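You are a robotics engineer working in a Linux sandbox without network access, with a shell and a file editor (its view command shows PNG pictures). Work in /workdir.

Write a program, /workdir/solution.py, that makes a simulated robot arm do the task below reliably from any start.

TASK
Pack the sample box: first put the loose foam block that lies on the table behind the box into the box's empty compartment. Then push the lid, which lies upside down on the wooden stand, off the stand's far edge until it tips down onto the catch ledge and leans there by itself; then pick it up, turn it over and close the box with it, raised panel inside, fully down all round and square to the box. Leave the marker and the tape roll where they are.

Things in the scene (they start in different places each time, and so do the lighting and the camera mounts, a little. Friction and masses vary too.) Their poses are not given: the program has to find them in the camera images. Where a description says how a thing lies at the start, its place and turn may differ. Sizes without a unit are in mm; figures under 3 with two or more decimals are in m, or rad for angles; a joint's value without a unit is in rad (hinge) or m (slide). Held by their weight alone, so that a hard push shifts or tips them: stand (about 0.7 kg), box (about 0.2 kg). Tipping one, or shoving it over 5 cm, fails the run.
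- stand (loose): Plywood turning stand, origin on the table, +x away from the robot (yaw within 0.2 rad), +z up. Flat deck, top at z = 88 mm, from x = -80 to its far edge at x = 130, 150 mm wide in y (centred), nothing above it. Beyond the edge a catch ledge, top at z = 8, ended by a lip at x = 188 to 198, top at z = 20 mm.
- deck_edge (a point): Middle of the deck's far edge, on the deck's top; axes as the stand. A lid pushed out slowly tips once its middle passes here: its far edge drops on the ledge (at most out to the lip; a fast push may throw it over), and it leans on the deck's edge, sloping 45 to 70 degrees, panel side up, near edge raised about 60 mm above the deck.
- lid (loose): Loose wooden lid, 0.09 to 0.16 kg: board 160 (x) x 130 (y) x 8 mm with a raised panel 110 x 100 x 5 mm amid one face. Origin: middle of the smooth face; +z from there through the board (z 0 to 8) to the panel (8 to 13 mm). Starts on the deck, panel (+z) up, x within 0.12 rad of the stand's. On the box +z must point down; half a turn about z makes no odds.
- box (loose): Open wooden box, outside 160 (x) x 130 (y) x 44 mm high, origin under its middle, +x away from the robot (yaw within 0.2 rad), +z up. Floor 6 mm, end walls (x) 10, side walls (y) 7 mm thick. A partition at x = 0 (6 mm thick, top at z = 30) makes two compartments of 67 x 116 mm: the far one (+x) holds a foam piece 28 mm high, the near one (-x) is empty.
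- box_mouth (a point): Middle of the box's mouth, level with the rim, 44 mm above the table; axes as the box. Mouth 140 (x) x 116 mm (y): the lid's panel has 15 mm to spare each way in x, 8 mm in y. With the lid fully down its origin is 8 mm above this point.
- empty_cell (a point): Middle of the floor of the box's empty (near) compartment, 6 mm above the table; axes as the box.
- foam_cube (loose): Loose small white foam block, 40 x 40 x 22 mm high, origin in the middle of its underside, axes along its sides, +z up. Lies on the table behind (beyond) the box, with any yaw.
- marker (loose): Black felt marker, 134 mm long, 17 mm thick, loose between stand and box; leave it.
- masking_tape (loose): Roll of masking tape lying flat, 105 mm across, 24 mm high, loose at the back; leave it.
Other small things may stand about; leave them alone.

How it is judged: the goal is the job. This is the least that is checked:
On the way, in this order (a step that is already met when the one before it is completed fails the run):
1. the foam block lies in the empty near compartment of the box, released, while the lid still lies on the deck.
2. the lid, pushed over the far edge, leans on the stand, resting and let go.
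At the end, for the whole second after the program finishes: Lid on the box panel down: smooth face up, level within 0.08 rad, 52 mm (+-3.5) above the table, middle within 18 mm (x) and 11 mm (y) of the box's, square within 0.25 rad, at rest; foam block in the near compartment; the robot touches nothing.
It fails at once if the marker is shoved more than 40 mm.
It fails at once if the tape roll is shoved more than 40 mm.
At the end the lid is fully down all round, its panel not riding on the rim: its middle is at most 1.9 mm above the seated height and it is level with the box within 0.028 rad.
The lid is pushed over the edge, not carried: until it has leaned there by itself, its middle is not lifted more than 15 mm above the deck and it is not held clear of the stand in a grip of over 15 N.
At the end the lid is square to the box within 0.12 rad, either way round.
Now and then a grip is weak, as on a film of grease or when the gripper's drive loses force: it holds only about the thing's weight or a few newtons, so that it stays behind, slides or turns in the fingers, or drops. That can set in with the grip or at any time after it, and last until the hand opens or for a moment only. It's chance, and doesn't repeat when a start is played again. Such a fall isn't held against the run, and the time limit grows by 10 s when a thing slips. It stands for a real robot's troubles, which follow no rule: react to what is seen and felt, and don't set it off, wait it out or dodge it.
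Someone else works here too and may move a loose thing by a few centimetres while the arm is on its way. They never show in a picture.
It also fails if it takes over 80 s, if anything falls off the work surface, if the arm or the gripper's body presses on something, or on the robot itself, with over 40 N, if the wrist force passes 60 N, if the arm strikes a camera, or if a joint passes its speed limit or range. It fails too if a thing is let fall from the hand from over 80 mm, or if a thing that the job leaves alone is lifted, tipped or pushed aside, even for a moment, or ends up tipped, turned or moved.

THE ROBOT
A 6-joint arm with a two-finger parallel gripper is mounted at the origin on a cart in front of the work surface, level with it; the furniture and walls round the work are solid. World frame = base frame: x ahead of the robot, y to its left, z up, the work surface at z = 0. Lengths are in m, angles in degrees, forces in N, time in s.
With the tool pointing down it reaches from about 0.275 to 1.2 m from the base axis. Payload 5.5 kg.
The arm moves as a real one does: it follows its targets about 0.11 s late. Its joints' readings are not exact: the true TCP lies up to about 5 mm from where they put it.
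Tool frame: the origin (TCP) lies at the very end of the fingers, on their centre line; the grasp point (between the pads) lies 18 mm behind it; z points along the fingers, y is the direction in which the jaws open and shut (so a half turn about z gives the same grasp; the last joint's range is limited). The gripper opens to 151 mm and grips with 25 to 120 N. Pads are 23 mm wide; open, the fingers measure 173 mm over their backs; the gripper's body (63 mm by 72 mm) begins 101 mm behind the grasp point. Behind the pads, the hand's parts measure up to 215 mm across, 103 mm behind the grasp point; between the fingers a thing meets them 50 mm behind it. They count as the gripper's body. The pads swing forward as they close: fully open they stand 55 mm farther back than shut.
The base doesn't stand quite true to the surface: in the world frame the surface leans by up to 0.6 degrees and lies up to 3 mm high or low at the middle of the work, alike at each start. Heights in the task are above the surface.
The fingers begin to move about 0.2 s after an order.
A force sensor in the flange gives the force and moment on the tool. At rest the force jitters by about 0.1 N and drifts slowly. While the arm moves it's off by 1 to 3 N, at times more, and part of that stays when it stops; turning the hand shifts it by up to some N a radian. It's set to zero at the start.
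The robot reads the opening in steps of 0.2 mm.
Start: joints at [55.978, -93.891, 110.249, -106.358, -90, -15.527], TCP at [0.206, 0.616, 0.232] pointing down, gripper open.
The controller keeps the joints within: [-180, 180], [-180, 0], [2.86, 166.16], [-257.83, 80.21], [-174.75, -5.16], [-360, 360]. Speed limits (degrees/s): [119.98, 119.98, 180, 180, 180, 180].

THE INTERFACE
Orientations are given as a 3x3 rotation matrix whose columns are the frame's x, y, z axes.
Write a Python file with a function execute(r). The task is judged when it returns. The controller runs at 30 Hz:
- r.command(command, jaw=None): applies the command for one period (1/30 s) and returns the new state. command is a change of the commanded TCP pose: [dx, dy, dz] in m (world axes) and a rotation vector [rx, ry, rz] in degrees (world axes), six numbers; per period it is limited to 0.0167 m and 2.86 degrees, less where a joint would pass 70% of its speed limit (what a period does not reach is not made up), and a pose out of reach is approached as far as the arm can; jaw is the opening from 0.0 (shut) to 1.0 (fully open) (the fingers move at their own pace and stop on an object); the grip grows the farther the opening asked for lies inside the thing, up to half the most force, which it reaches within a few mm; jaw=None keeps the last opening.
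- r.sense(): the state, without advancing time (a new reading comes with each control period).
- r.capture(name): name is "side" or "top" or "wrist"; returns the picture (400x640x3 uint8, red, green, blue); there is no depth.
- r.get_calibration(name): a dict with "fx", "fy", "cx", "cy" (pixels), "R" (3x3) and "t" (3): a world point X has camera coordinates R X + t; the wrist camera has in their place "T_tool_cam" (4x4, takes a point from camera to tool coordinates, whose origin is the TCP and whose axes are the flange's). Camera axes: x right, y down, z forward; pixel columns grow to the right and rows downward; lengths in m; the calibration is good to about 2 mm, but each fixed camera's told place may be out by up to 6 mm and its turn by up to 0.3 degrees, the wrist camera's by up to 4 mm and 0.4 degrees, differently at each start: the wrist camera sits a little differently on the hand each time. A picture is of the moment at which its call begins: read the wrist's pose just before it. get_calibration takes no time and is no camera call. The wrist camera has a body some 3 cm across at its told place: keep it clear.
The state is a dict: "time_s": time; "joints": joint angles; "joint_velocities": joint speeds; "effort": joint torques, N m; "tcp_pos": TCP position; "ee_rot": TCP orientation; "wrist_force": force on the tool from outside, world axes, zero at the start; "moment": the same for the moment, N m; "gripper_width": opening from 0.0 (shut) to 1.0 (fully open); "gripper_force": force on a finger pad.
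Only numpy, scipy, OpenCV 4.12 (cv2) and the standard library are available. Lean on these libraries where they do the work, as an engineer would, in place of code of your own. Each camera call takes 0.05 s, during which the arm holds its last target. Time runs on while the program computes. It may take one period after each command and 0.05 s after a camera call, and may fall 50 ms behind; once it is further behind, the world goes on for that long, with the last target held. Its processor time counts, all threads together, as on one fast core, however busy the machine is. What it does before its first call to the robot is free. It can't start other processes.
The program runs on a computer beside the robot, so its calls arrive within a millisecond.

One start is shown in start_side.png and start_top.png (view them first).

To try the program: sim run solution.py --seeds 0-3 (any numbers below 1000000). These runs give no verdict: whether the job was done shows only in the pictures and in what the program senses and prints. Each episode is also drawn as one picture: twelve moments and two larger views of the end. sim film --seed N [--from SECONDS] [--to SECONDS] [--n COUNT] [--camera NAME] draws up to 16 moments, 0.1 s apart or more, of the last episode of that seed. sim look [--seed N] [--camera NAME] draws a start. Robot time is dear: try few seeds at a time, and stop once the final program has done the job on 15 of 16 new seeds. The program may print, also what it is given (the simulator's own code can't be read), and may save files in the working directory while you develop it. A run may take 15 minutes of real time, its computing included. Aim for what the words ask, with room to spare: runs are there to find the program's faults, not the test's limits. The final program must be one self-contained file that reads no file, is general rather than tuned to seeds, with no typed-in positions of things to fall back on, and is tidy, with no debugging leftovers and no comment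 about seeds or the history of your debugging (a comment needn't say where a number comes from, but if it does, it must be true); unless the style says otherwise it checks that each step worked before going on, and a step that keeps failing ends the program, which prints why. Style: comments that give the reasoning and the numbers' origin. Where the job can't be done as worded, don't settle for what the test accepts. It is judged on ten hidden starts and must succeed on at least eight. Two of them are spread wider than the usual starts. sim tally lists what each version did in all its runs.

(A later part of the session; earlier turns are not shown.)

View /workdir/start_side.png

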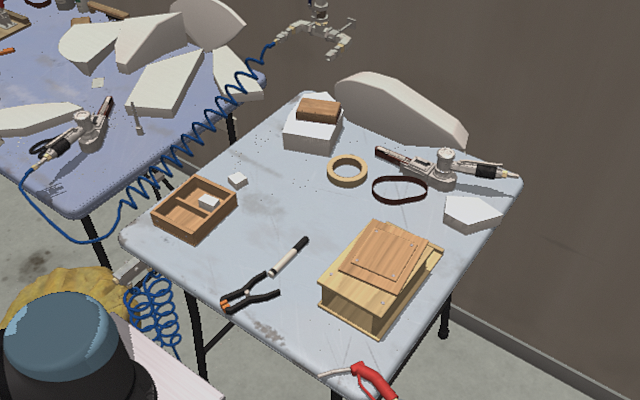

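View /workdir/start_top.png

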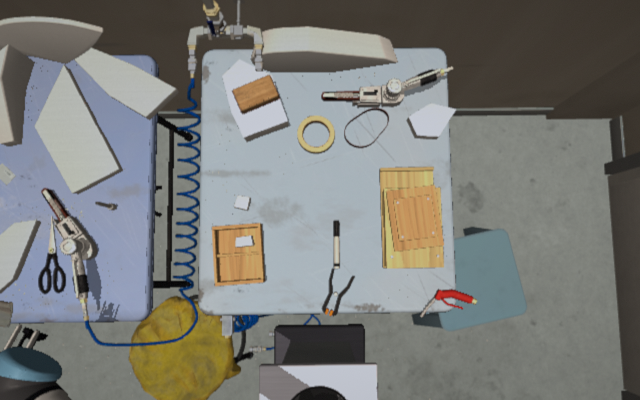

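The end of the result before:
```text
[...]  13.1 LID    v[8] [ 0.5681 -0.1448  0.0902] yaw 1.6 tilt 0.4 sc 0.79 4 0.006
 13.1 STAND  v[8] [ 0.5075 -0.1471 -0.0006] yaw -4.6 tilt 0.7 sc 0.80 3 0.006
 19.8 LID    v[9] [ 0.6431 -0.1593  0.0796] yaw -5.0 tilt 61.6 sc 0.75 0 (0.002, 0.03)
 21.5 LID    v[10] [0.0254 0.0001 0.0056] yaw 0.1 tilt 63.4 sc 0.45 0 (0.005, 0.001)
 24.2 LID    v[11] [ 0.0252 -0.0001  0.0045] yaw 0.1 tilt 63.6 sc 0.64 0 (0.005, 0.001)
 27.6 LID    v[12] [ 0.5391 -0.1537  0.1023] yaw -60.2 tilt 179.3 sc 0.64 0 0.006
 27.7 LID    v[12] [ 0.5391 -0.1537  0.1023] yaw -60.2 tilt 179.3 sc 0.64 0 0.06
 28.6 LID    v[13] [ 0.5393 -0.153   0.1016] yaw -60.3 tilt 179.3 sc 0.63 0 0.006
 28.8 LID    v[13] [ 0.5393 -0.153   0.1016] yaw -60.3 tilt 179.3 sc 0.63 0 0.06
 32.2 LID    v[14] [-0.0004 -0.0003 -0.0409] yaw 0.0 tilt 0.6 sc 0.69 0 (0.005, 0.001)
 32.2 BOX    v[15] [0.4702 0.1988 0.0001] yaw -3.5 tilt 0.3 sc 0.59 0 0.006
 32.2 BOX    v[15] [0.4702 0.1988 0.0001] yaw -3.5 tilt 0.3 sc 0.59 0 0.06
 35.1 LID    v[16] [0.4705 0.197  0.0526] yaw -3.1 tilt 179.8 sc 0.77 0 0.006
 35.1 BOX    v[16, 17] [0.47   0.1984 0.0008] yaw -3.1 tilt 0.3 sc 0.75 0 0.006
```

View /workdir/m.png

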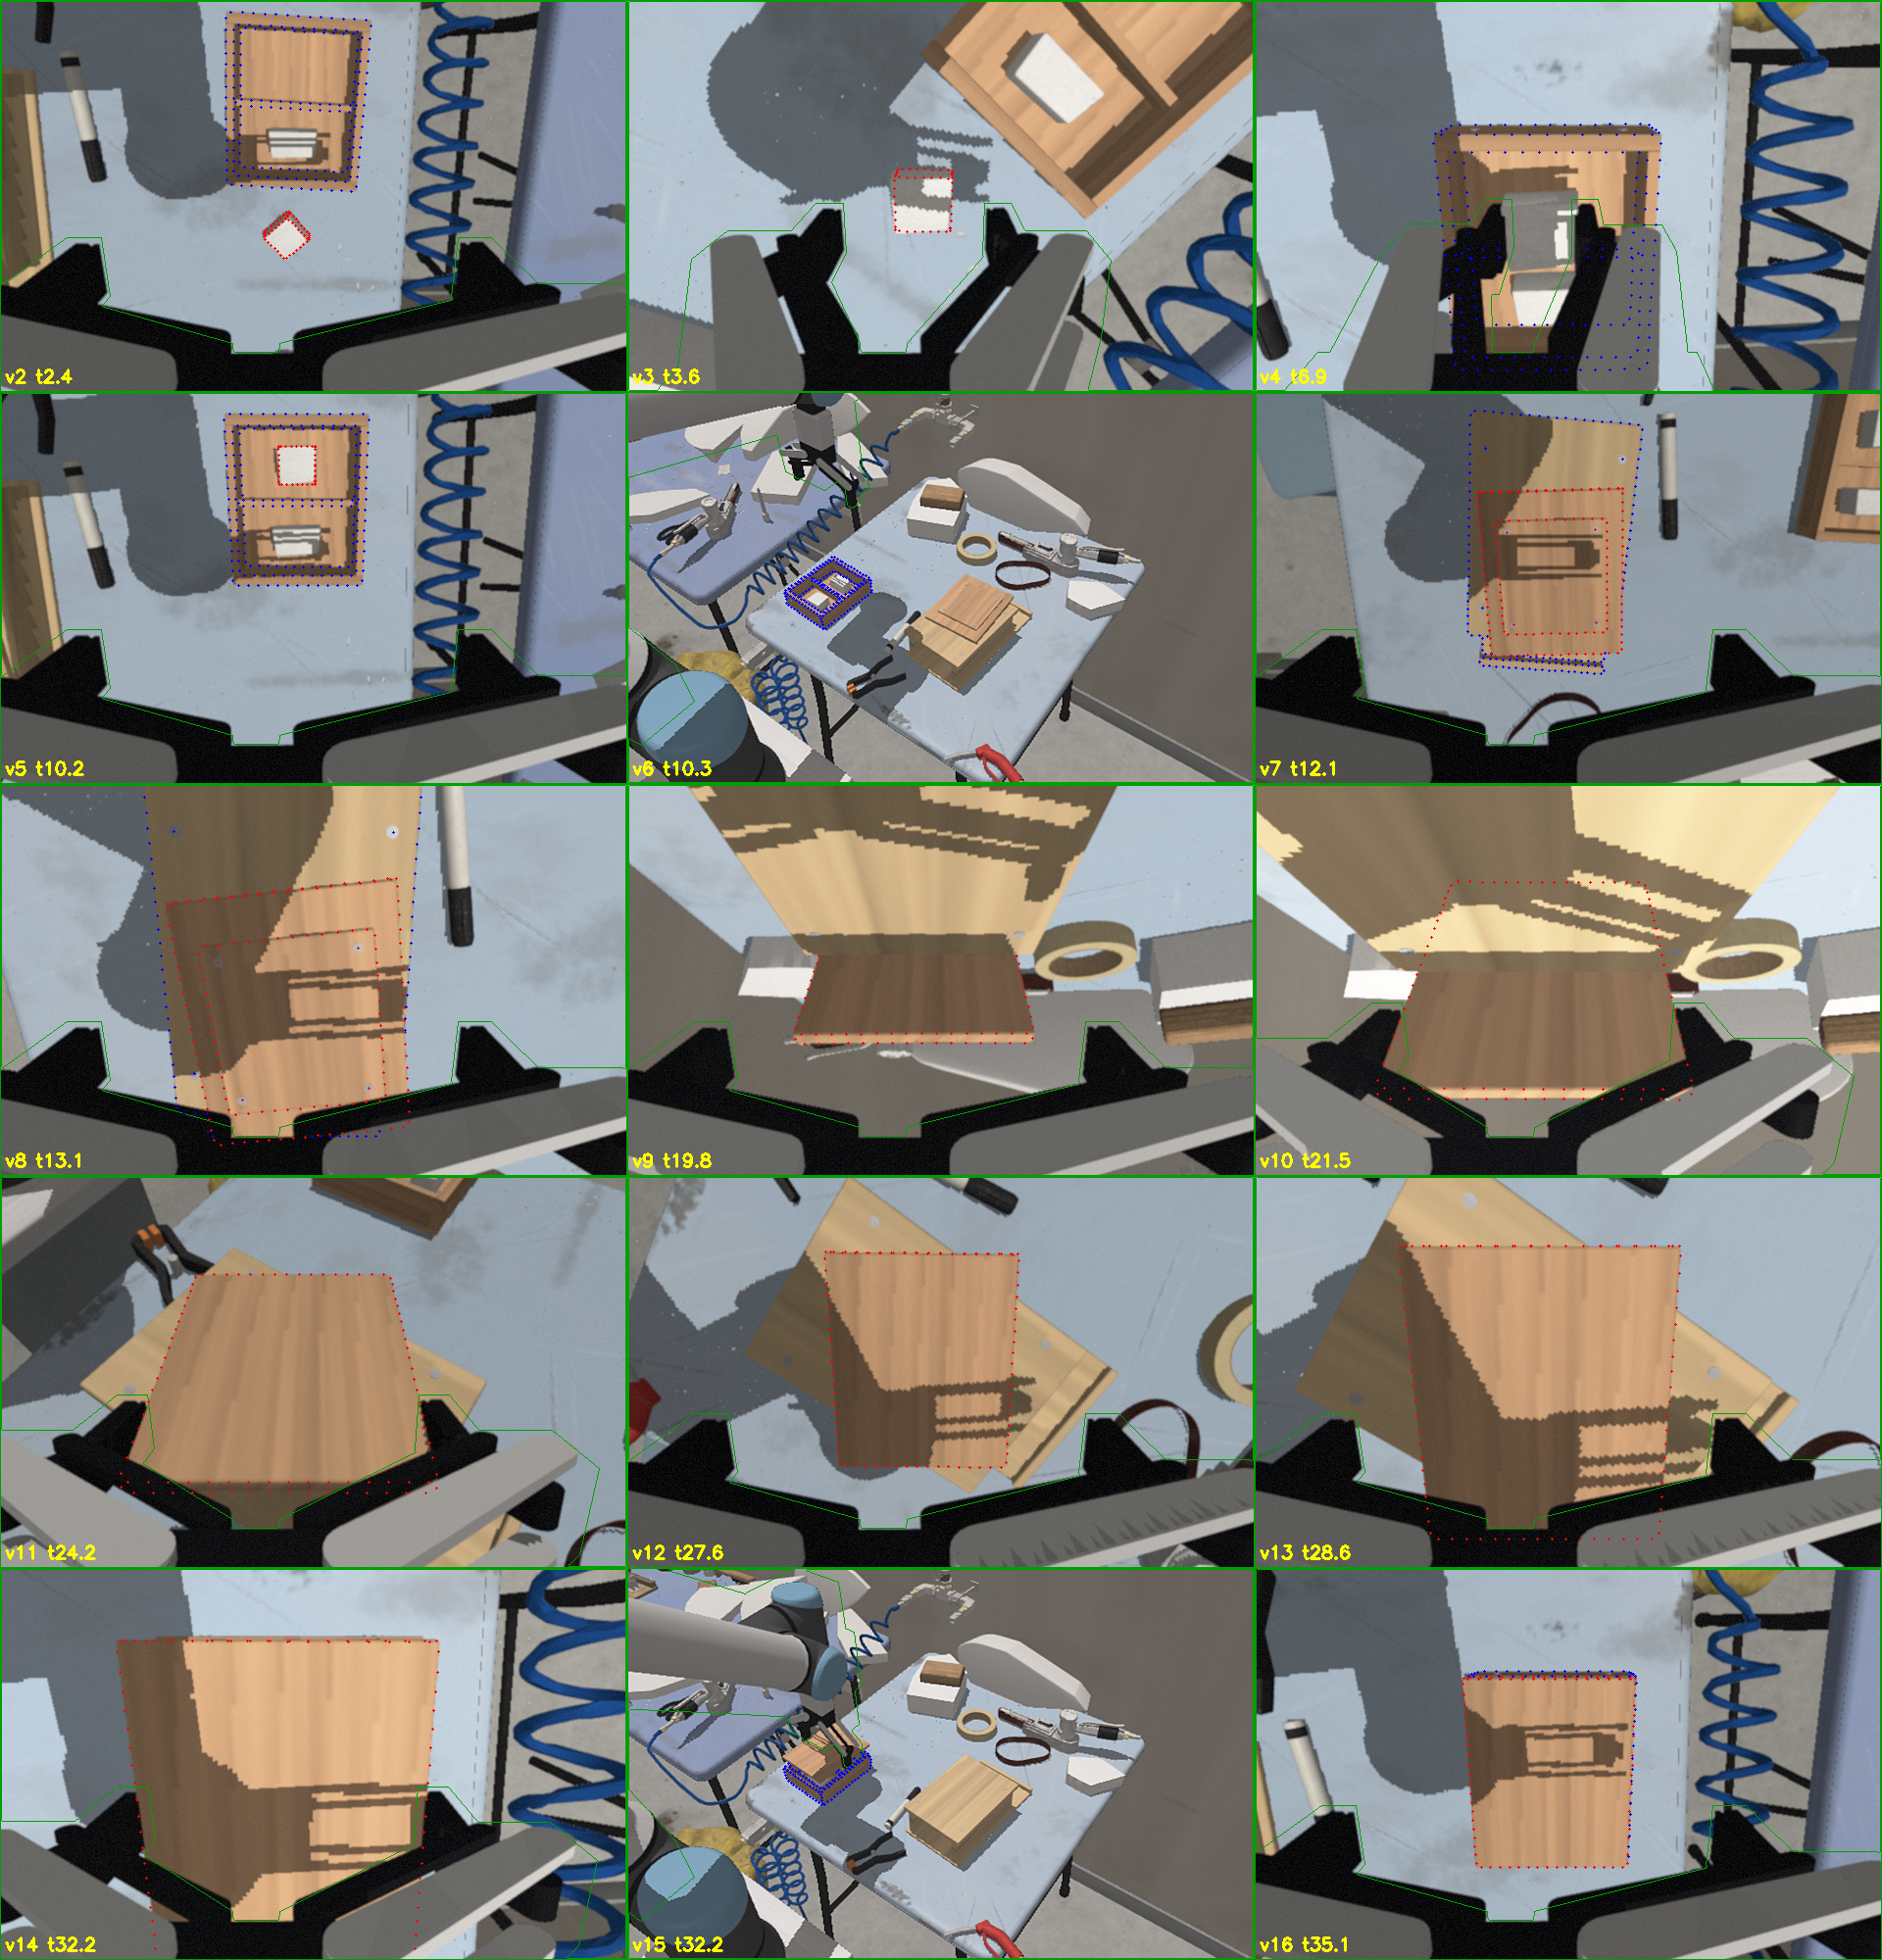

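```bash
cd /workdir; cat > tr.py <<'E'
import sys,pickle,numpy as np
np.set_printoptions(precision=4,suppress=True,linewidth=170)
F,V,L=pickle.load(open('data/r%s.pk'%sys.argv[1],'rb'))
for i,s in enumerate(L):
    big=np.linalg.norm(s['wrist_force']-L[max(0,i-3)]['wrist_force'])>4
    if (len(sys.argv)==2 and big) or (len(sys.argv)>2 and float(sys.argv[2])<=s['time_s']<=float(sys.argv[3]) and i%int(sys.argv[4])==0):
        print('%.2f'%s['time_s'],s['tcp_pos'],s['wrist_force'].round(1),s['moment'].round(2),'w %.1f f %.1f'%(s['gripper_width']*151,s['gripper_force']))
E
python3 tr.py 0; echo; python3 tr.py 0 4.5 9 5;echo; python3 tr.py 0 20.6 27 5
```

View /workdir/pics/film_7_0.png

```text
1.30 [0.3917 0.3673 0.2369] [-10.7  -3.5  -0.4] [-0.13  0.31 -0.02] w 150.9 f 0.0
3.10 [0.5774 0.1914 0.1245] [ -7.7 -12.1   0. ] [-0.49  0.24 -0.1 ] w 83.4 f 0.0
5.27 [0.6125 0.1874 0.0035] [-31.8 -18.5  47.8] [-1.57 10.31  0.  ] w 35.2 f 53.7
5.30 [0.6125 0.1874 0.0038] [-21.  -15.7  23.5] [-0.71  5.71 -0.04] w 34.7 f 58.5
5.33 [0.6124 0.1874 0.004 ] [-15.2 -14.9  13.1] [-0.45  3.23 -0.07] w 34.5 f 59.5
5.37 [0.6124 0.1874 0.0042] [ -7.7 -15.2  -0.7] [-0.53  0.27 -0.13] w 34.3 f 61.1
5.40 [0.6124 0.1874 0.0047] [ -8.1 -15.   -1. ] [-0.55  0.28 -0.12] w 34.3 f 61.1
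5.43 [0.6124 0.1874 0.0053] [ -7.9 -15.4  -0.1] [-0.55  0.27 -0.12] w 34.3 f 61.1
8.75 [0.4327 0.2014 0.0458] [-9.5 -9.2  0.8] [-0.33  0.38 -0.08] w 56.0 f 0.0
8.78 [0.433  0.2014 0.0532] [-9.  -9.3  1.5] [-0.36  0.35 -0.07] w 56.0 f 0.0
9.62 [0.4761 0.1995 0.1668] [-8.6 -9.4  1.3] [-0.33  0.34 -0.07] w 113.1 f 0.0
15.02 [ 0.4635 -0.1452  0.0792] [-18.2  -4.8  16.7] [ 0.81  3.32 -0.41] w 80.1 f 8.0
15.05 [ 0.4636 -0.1454  0.0791] [-25.3   1.4  32.6] [ 2.45  6.11 -0.71] w 80.1 f 16.2
15.08 [ 0.4636 -0.1455  0.079 ] [-28.7   4.7  37.8] [ 3.35  7.4  -0.85] w 80.1 f 19.0
15.12 [ 0.4636 -0.1454  0.0791] [-26.    3.   30.6] [ 3.08  6.37 -0.74] w 80.1 f 15.4
15.15 [ 0.4636 -0.1453  0.0792] [-21.6  -0.7  19.2] [ 2.11  4.49 -0.52] w 80.1 f 9.6
15.18 [ 0.4635 -0.1452  0.0793] [-17.4  -4.   10.8] [ 1.16  2.95 -0.36] w 80.1 f 5.3
15.22 [ 0.4635 -0.1452  0.0793] [-15.6  -5.8   7.7] [ 0.72  2.3  -0.29] w 80.1 f 3.8
15.25 [ 0.4635 -0.1452  0.0794] [-14.6  -6.4   6.7] [ 0.48  1.9  -0.24] w 80.1 f 3.2
15.28 [ 0.4635 -0.1452  0.0794] [-13.3  -7.2   4.6] [ 0.28  1.48 -0.19] w 80.1 f 2.3
15.32 [ 0.4635 -0.1452  0.0795] [-10.8  -9.5  -0.2] [-0.35  0.42 -0.07] w 80.1 f 0.0
15.35 [ 0.4635 -0.1451  0.0797] [-10.9  -9.5  -0.4] [-0.34  0.46 -0.07] w 80.1 f 0.0
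15.38 [ 0.4637 -0.1451  0.0801] [-11.3  -9.6  -0.3] [-0.33  0.52 -0.07] w 80.1 f 0.0
21.37 [ 0.6544 -0.1601  0.1043] [-18.6  -8.4  11.8] [0.11 0.55 0.08] w 128.8 f 83.7
21.40 [ 0.6545 -0.1602  0.1044] [-8.7 -9.  -2.1] [-0.08  2.13 -0.38] w 128.6 f 96.7
21.47 [ 0.654  -0.1602  0.1043] [-5.6 -9.9 -7.1] [-0.06  2.64 -0.4 ] w 128.6 f 100.1
21.55 [ 0.6536 -0.1601  0.1044] [-5.9 -9.3 -7.4] [-0.01  2.8  -0.35] w 128.6 f 100.1
25.43 [ 0.5446 -0.163   0.0829] [-5.2 -6.2 15.7] [-0.27 -0.49  0.35] w 128.6 f 105.7
25.47 [ 0.5447 -0.163   0.0826] [-5.8 -7.  21.9] [1.48 0.25 0.62] w 128.6 f 109.2
25.50 [ 0.5447 -0.163   0.0825] [-6.3 -7.1 24.5] [2.26 0.55 0.75] w 128.6 f 110.7
25.53 [ 0.5447 -0.163   0.0826] [-6.5 -6.6 22. ] [1.54 0.31 0.7 ] w 128.6 f 109.4
25.57 [ 0.5447 -0.163   0.0828] [-6.3 -5.8 17.2] [ 0.36 -0.11  0.64] w 128.6 f 106.8
25.60 [ 0.5447 -0.163   0.0829] [-6.2 -5.3 14.1] [-0.6  -0.46  0.55] w 128.6 f 104.9
25.63 [ 0.5447 -0.163   0.083 ] [-6.1 -5.1 12.6] [-1.04 -0.65  0.48] w 128.6 f 104.0
25.67 [ 0.5446 -0.163   0.083 ] [-5.9 -5.1 12. ] [-1.21 -0.72  0.44] w 128.6 f 103.8
29.93 [ 0.5401 -0.1532  0.06  ] [-32.2  12.7  44.6] [4.92 9.57 0.03] w 128.6 f 73.4
29.97 [ 0.5401 -0.1533  0.0604] [-20.7   7.3  28.1] [ 2.9   5.23 -0.03] w 128.4 f 80.7
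30.00 [ 0.5401 -0.1533  0.0606] [-16.5   4.4  19.7] [ 2.01  3.71 -0.04] w 128.1 f 85.7
30.03 [ 0.54   -0.1532  0.0609] [-8.7 -0.3  4. ] [ 0.38  0.98 -0.05] w 127.9 f 96.3
30.07 [ 0.5399 -0.1532  0.0613] [-7.2 -1.7 -2. ] [-0.06  0.34 -0.  ] w 127.9 f 100.2
30.10 [ 0.5398 -0.1531  0.0617] [-7.4 -1.8 -0.9] [-0.04  0.32 -0.  ] w 127.9 f 100.2
30.13 [ 0.5398 -0.1531  0.0622] [-7.4 -1.5 -1. ] [-0.07  0.28  0.  ] w 127.9 f 100.2
33.47 [0.4691 0.1979 0.0129] [-17.3 -10.8  14.8] [0.2  2.69 0.38] w 127.9 f 109.8
33.50 [0.4693 0.198  0.0127] [-24.8 -10.3  29. ] [1.16 5.44 0.86] w 127.9 f 117.8
33.53 [0.4694 0.1981 0.0125] [-29.8 -13.1  36.6] [0.65 7.18 1.1 ] w 127.9 f 122.6
33.57 [0.4694 0.1981 0.0126] [-27.3 -12.7  30.7] [0.42 6.37 1.  ] w 127.9 f 119.3
33.60 [0.4693 0.1981 0.0128] [-22.2 -11.8  19.9] [0.21 4.59 0.74] w 127.9 f 113.2
33.63 [0.4692 0.1981 0.0129] [-18.5 -11.5  12.5] [-0.29  3.22  0.47] w 127.9 f 109.1
33.67 [0.4692 0.198  0.013 ] [-16.7 -11.9   9.8] [-0.47  2.55  0.34] w 127.9 f 107.4
33.70 [0.4692 0.1979 0.0131] [-15.5 -11.3   8.5] [-0.43  2.15  0.27] w 127.9 f 106.6
33.73 [0.4692 0.1979 0.0131] [-15.3 -10.9   7.6] [-0.4   1.97  0.23] w 127.9 f 106.1
33.90 [0.4691 0.1979 0.013 ] [-10.9  -9.6   0.4] [-0.35  0.41 -0.06] w 131.7 f 0.0
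33.93 [0.4691 0.1979 0.0129] [-10.9  -9.4   0.1] [-0.33  0.36 -0.07] w 136.3 f 0.0
33.97 [0.4691 0.1979 0.0129] [-10.9  -9.5   0.1] [-0.33  0.34 -0.06] w 140.5 f 0.0

4.50 [0.6127 0.1869 0.0134] [ -7.6 -15.3  -0.4] [-0.54  0.26 -0.13] w 75.0 f 0.0
4.67 [0.6122 0.1873 0.0047] [ -7.9 -15.6  -0.9] [-0.53  0.28 -0.13] w 75.0 f 0.0
4.83 [0.6123 0.1873 0.0033] [ -7.8 -15.3   0. ] [-0.54  0.26 -0.13] w 75.0 f 0.0
5.00 [0.6124 0.1873 0.0033] [ -7.9 -15.2   0.1] [-0.53  0.27 -0.11] w 75.0 f 0.0
5.17 [0.6124 0.1873 0.0033] [ -8.  -15.5  -0. ] [-0.53  0.26 -0.13] w 50.0 f 0.0
5.33 [0.6124 0.1874 0.004 ] [-15.2 -14.9  13.1] [-0.45  3.23 -0.07] w 34.5 f 59.5
5.50 [0.6125 0.1874 0.0061] [ -7.9 -15.5  -0.4] [-0.53  0.26 -0.12] w 34.3 f 61.1
5.67 [0.612  0.1873 0.0118] [ -7.  -15.2  -1.4] [-0.54  0.25 -0.13] w 34.3 f 61.1
5.83 [0.6104 0.1874 0.0373] [ -6.2 -15.9  -1. ] [-0.55  0.07 -0.11] w 34.3 f 61.1
6.00 [0.5931 0.1887 0.0655] [ -5.2 -14.1   2.1] [-0.52 -0.04 -0.11] w 34.3 f 61.1
6.17 [0.5518 0.1915 0.0729] [ -9.3 -14.2   1.2] [-0.48  0.23 -0.11] w 34.3 f 61.1
6.33 [0.5021 0.1949 0.0714] [-11.3 -12.9   1.1] [-0.41  0.37 -0.08] w 34.3 f 61.1
6.50 [0.4584 0.1979 0.0697] [-13.4 -10.7  -0.8] [-0.36  0.64 -0.07] w 34.3 f 61.1
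6.67 [0.437  0.1994 0.0689] [-11.   -9.5  -0.4] [-0.32  0.6  -0.07] w 34.3 f 61.1
6.83 [0.4338 0.1996 0.0688] [-10.9  -9.3  -0.2] [-0.34  0.4  -0.08] w 34.3 f 61.1
7.05 [0.4337 0.1996 0.0685] [-10.6  -9.6   0.3] [-0.35  0.37 -0.07] w 34.3 f 61.1
7.22 [0.4338 0.1998 0.0627] [-10.7  -8.9   0.5] [-0.33  0.36 -0.05] w 34.3 f 61.1
7.38 [0.4335 0.2002 0.0503] [-10.5  -9.4   0.3] [-0.35  0.37 -0.06] w 34.3 f 61.1
7.55 [0.4333 0.2006 0.0369] [-10.2  -9.1  -0.1] [-0.33  0.37 -0.06] w 34.3 f 61.1
7.72 [0.4331 0.201  0.0236] [-10.6  -9.1  -0.3] [-0.33  0.38 -0.07] w 34.3 f 61.1
7.88 [0.4327 0.2013 0.0131] [-10.6  -9.3  -0. ] [-0.33  0.38 -0.07] w 34.3 f 61.1
8.05 [0.4327 0.2014 0.0105] [-10.5  -9.2  -0.2] [-0.34  0.36 -0.06] w 34.3 f 61.1
8.22 [0.4328 0.2014 0.0104] [-10.7  -9.4   0.2] [-0.34  0.37 -0.07] w 34.3 f 61.1
8.38 [0.4328 0.2014 0.0104] [-10.7  -9.3   0.5] [-0.35  0.4  -0.07] w 54.0 f 0.0
8.55 [0.4326 0.2014 0.0121] [-10.5  -9.5  -2. ] [-0.32  0.36 -0.07] w 56.0 f 0.0
8.72 [0.4324 0.2014 0.0379] [-10.4  -9.9   0.4] [-0.35  0.39 -0.05] w 56.0 f 0.0
8.88 [0.4336 0.2015 0.0672] [-10.7  -9.4   1.5] [-0.33  0.36 -0.06] w 56.0 f 0.0

20.67 [ 0.6474 -0.1595  0.1085] [-5.8 -9.4 -7.5] [ 0.09  2.9  -0.32] w 150.9 f 0.0
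20.83 [ 0.6534 -0.16    0.1043] [-6.1 -9.8 -6.6] [ 0.08  2.91 -0.32] w 150.9 f 0.0
21.00 [ 0.6542 -0.16    0.1038] [-6.7 -9.5 -6.9] [ 0.1   2.91 -0.33] w 150.9 f 0.0
21.17 [ 0.6542 -0.1601  0.1038] [-6.5 -9.4 -6.9] [ 0.1   2.92 -0.32] w 150.9 f 0.0
21.33 [ 0.6542 -0.1601  0.1038] [-6.3 -9.5 -6.9] [ 0.09  2.94 -0.32] w 132.1 f 0.0
21.55 [ 0.6536 -0.1601  0.1044] [-5.9 -9.3 -7.4] [-0.01  2.8  -0.35] w 128.6 f 100.1
21.72 [ 0.6531 -0.1599  0.1063] [-6.1 -9.4 -9.3] [ 0.14  3.52 -0.31] w 128.6 f 100.3
21.88 [ 0.6523 -0.1598  0.1191] [-6.5 -9.5 -9.5] [ 0.14  3.57 -0.3 ] w 128.6 f 100.3
22.05 [ 0.6527 -0.16    0.1426] [-7.7 -9.6 -8.9] [ 0.09  3.41 -0.31] w 128.6 f 100.3
22.22 [ 0.6546 -0.1599  0.1704] [-7.5 -9.9 -7.8] [ 0.01  2.98 -0.31] w 128.6 f 100.5
22.38 [ 0.6514 -0.1596  0.1939] [-7.9 -8.6 -5.9] [-0.07  2.34 -0.25] w 128.6 f 100.5
22.55 [ 0.637  -0.1593  0.2006] [-9.4 -8.7 -5. ] [-0.02  1.91 -0.18] w 128.6 f 100.7
22.72 [ 0.6191 -0.1595  0.1959] [-10.   -7.4  -3. ] [ 0.02  1.39 -0.12] w 128.6 f 100.8
22.88 [ 0.6054 -0.1611  0.1875] [-9.5 -5.6 -1.8] [-0.15  0.79 -0.06] w 128.6 f 100.9
23.05 [ 0.5938 -0.1633  0.1778] [-11.1  -5.9   0.7] [-0.42  0.22 -0.02] w 128.6 f 100.9
23.22 [ 0.5828 -0.1651  0.1676] [-9.4 -4.3  1.4] [-0.64 -0.31  0.03] w 128.6 f 101.0
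23.38 [ 0.5724 -0.1663  0.1553] [-8.4 -3.9  2.8] [-1.05 -0.71  0.06] w 128.6 f 101.0
23.55 [ 0.5628 -0.1669  0.1408] [-6.8 -3.2  3.7] [-1.56 -0.96  0.11] w 128.6 f 101.0
23.72 [ 0.5538 -0.1672  0.1262] [-7.4 -4.1  4.9] [-2.2  -1.11  0.19] w 128.6 f 101.0
23.88 [ 0.548  -0.1675  0.1167] [-6.3 -4.6  3.8] [-2.55 -1.15  0.27] w 128.6 f 101.0
24.05 [ 0.5466 -0.1675  0.1144] [-5.9 -3.7  4.8] [-2.45 -1.13  0.18] w 128.6 f 101.0
24.27 [ 0.5466 -0.1674  0.1145] [-5.8 -3.5  6. ] [-2.33 -1.09  0.16] w 128.6 f 101.0
24.43 [ 0.5465 -0.1667  0.1108] [-6.5 -3.8  7.9] [-2.21 -1.01  0.18] w 128.6 f 101.0
24.60 [ 0.5455 -0.1649  0.0993] [-5.7 -4.7  7. ] [-2.65 -1.28  0.2 ] w 128.6 f 101.0
24.77 [ 0.5446 -0.1633  0.0894] [-5.7 -5.6  5. ] [-2.95 -1.47  0.23] w 128.6 f 101.0
24.93 [ 0.5445 -0.163   0.0875] [-5.4 -4.9  6.7] [-2.76 -1.36  0.21] w 128.6 f 101.0
25.10 [ 0.5447 -0.163   0.0873] [-5.5 -5.1  7. ] [-2.72 -1.34  0.22] w 128.6 f 101.0
25.27 [ 0.5446 -0.163   0.0853] [-5.3 -5.5  6.8] [-2.76 -1.35  0.22] w 128.6 f 101.0
25.43 [ 0.5446 -0.163   0.0829] [-5.2 -6.2 15.7] [-0.27 -0.49  0.35] w 128.6 f 105.7
25.60 [ 0.5447 -0.163   0.0829] [-6.2 -5.3 14.1] [-0.6  -0.46  0.55] w 128.6 f 104.9
25.77 [ 0.5446 -0.163   0.0831] [-5.7 -5.3 11.9] [-1.33 -0.76  0.43] w 128.6 f 103.6
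25.93 [ 0.5446 -0.163   0.0829] [-5.2 -5.2  8.6] [-2.28 -1.07  0.22] w 141.2 f 0.0
26.10 [ 0.5446 -0.163   0.0829] [-5.3 -5.2  8.6] [-2.3  -1.08  0.22] w 150.9 f 0.0
26.27 [ 0.5444 -0.1627  0.0888] [-5.3 -5.3  5.6] [-2.55 -1.23  0.22] w 150.9 f 0.0
26.43 [ 0.5437 -0.162   0.1079] [-4.6 -7.   5.7] [-2.45 -1.16  0.22] w 150.9 f 0.0
26.60 [ 0.5424 -0.1598  0.1286] [-6.4 -3.8  7.9] [-1.97 -0.86  0.17] w 150.9 f 0.0
26.77 [ 0.5405 -0.1567  0.1442] [-7.  -3.6  5.1] [-1.47 -0.54  0.12] w 150.9 f 0.0
26.93 [ 0.5385 -0.1536  0.1589] [-6.9 -1.7  3.4] [-0.93 -0.22  0.07] w 150.9 f 0.0
```

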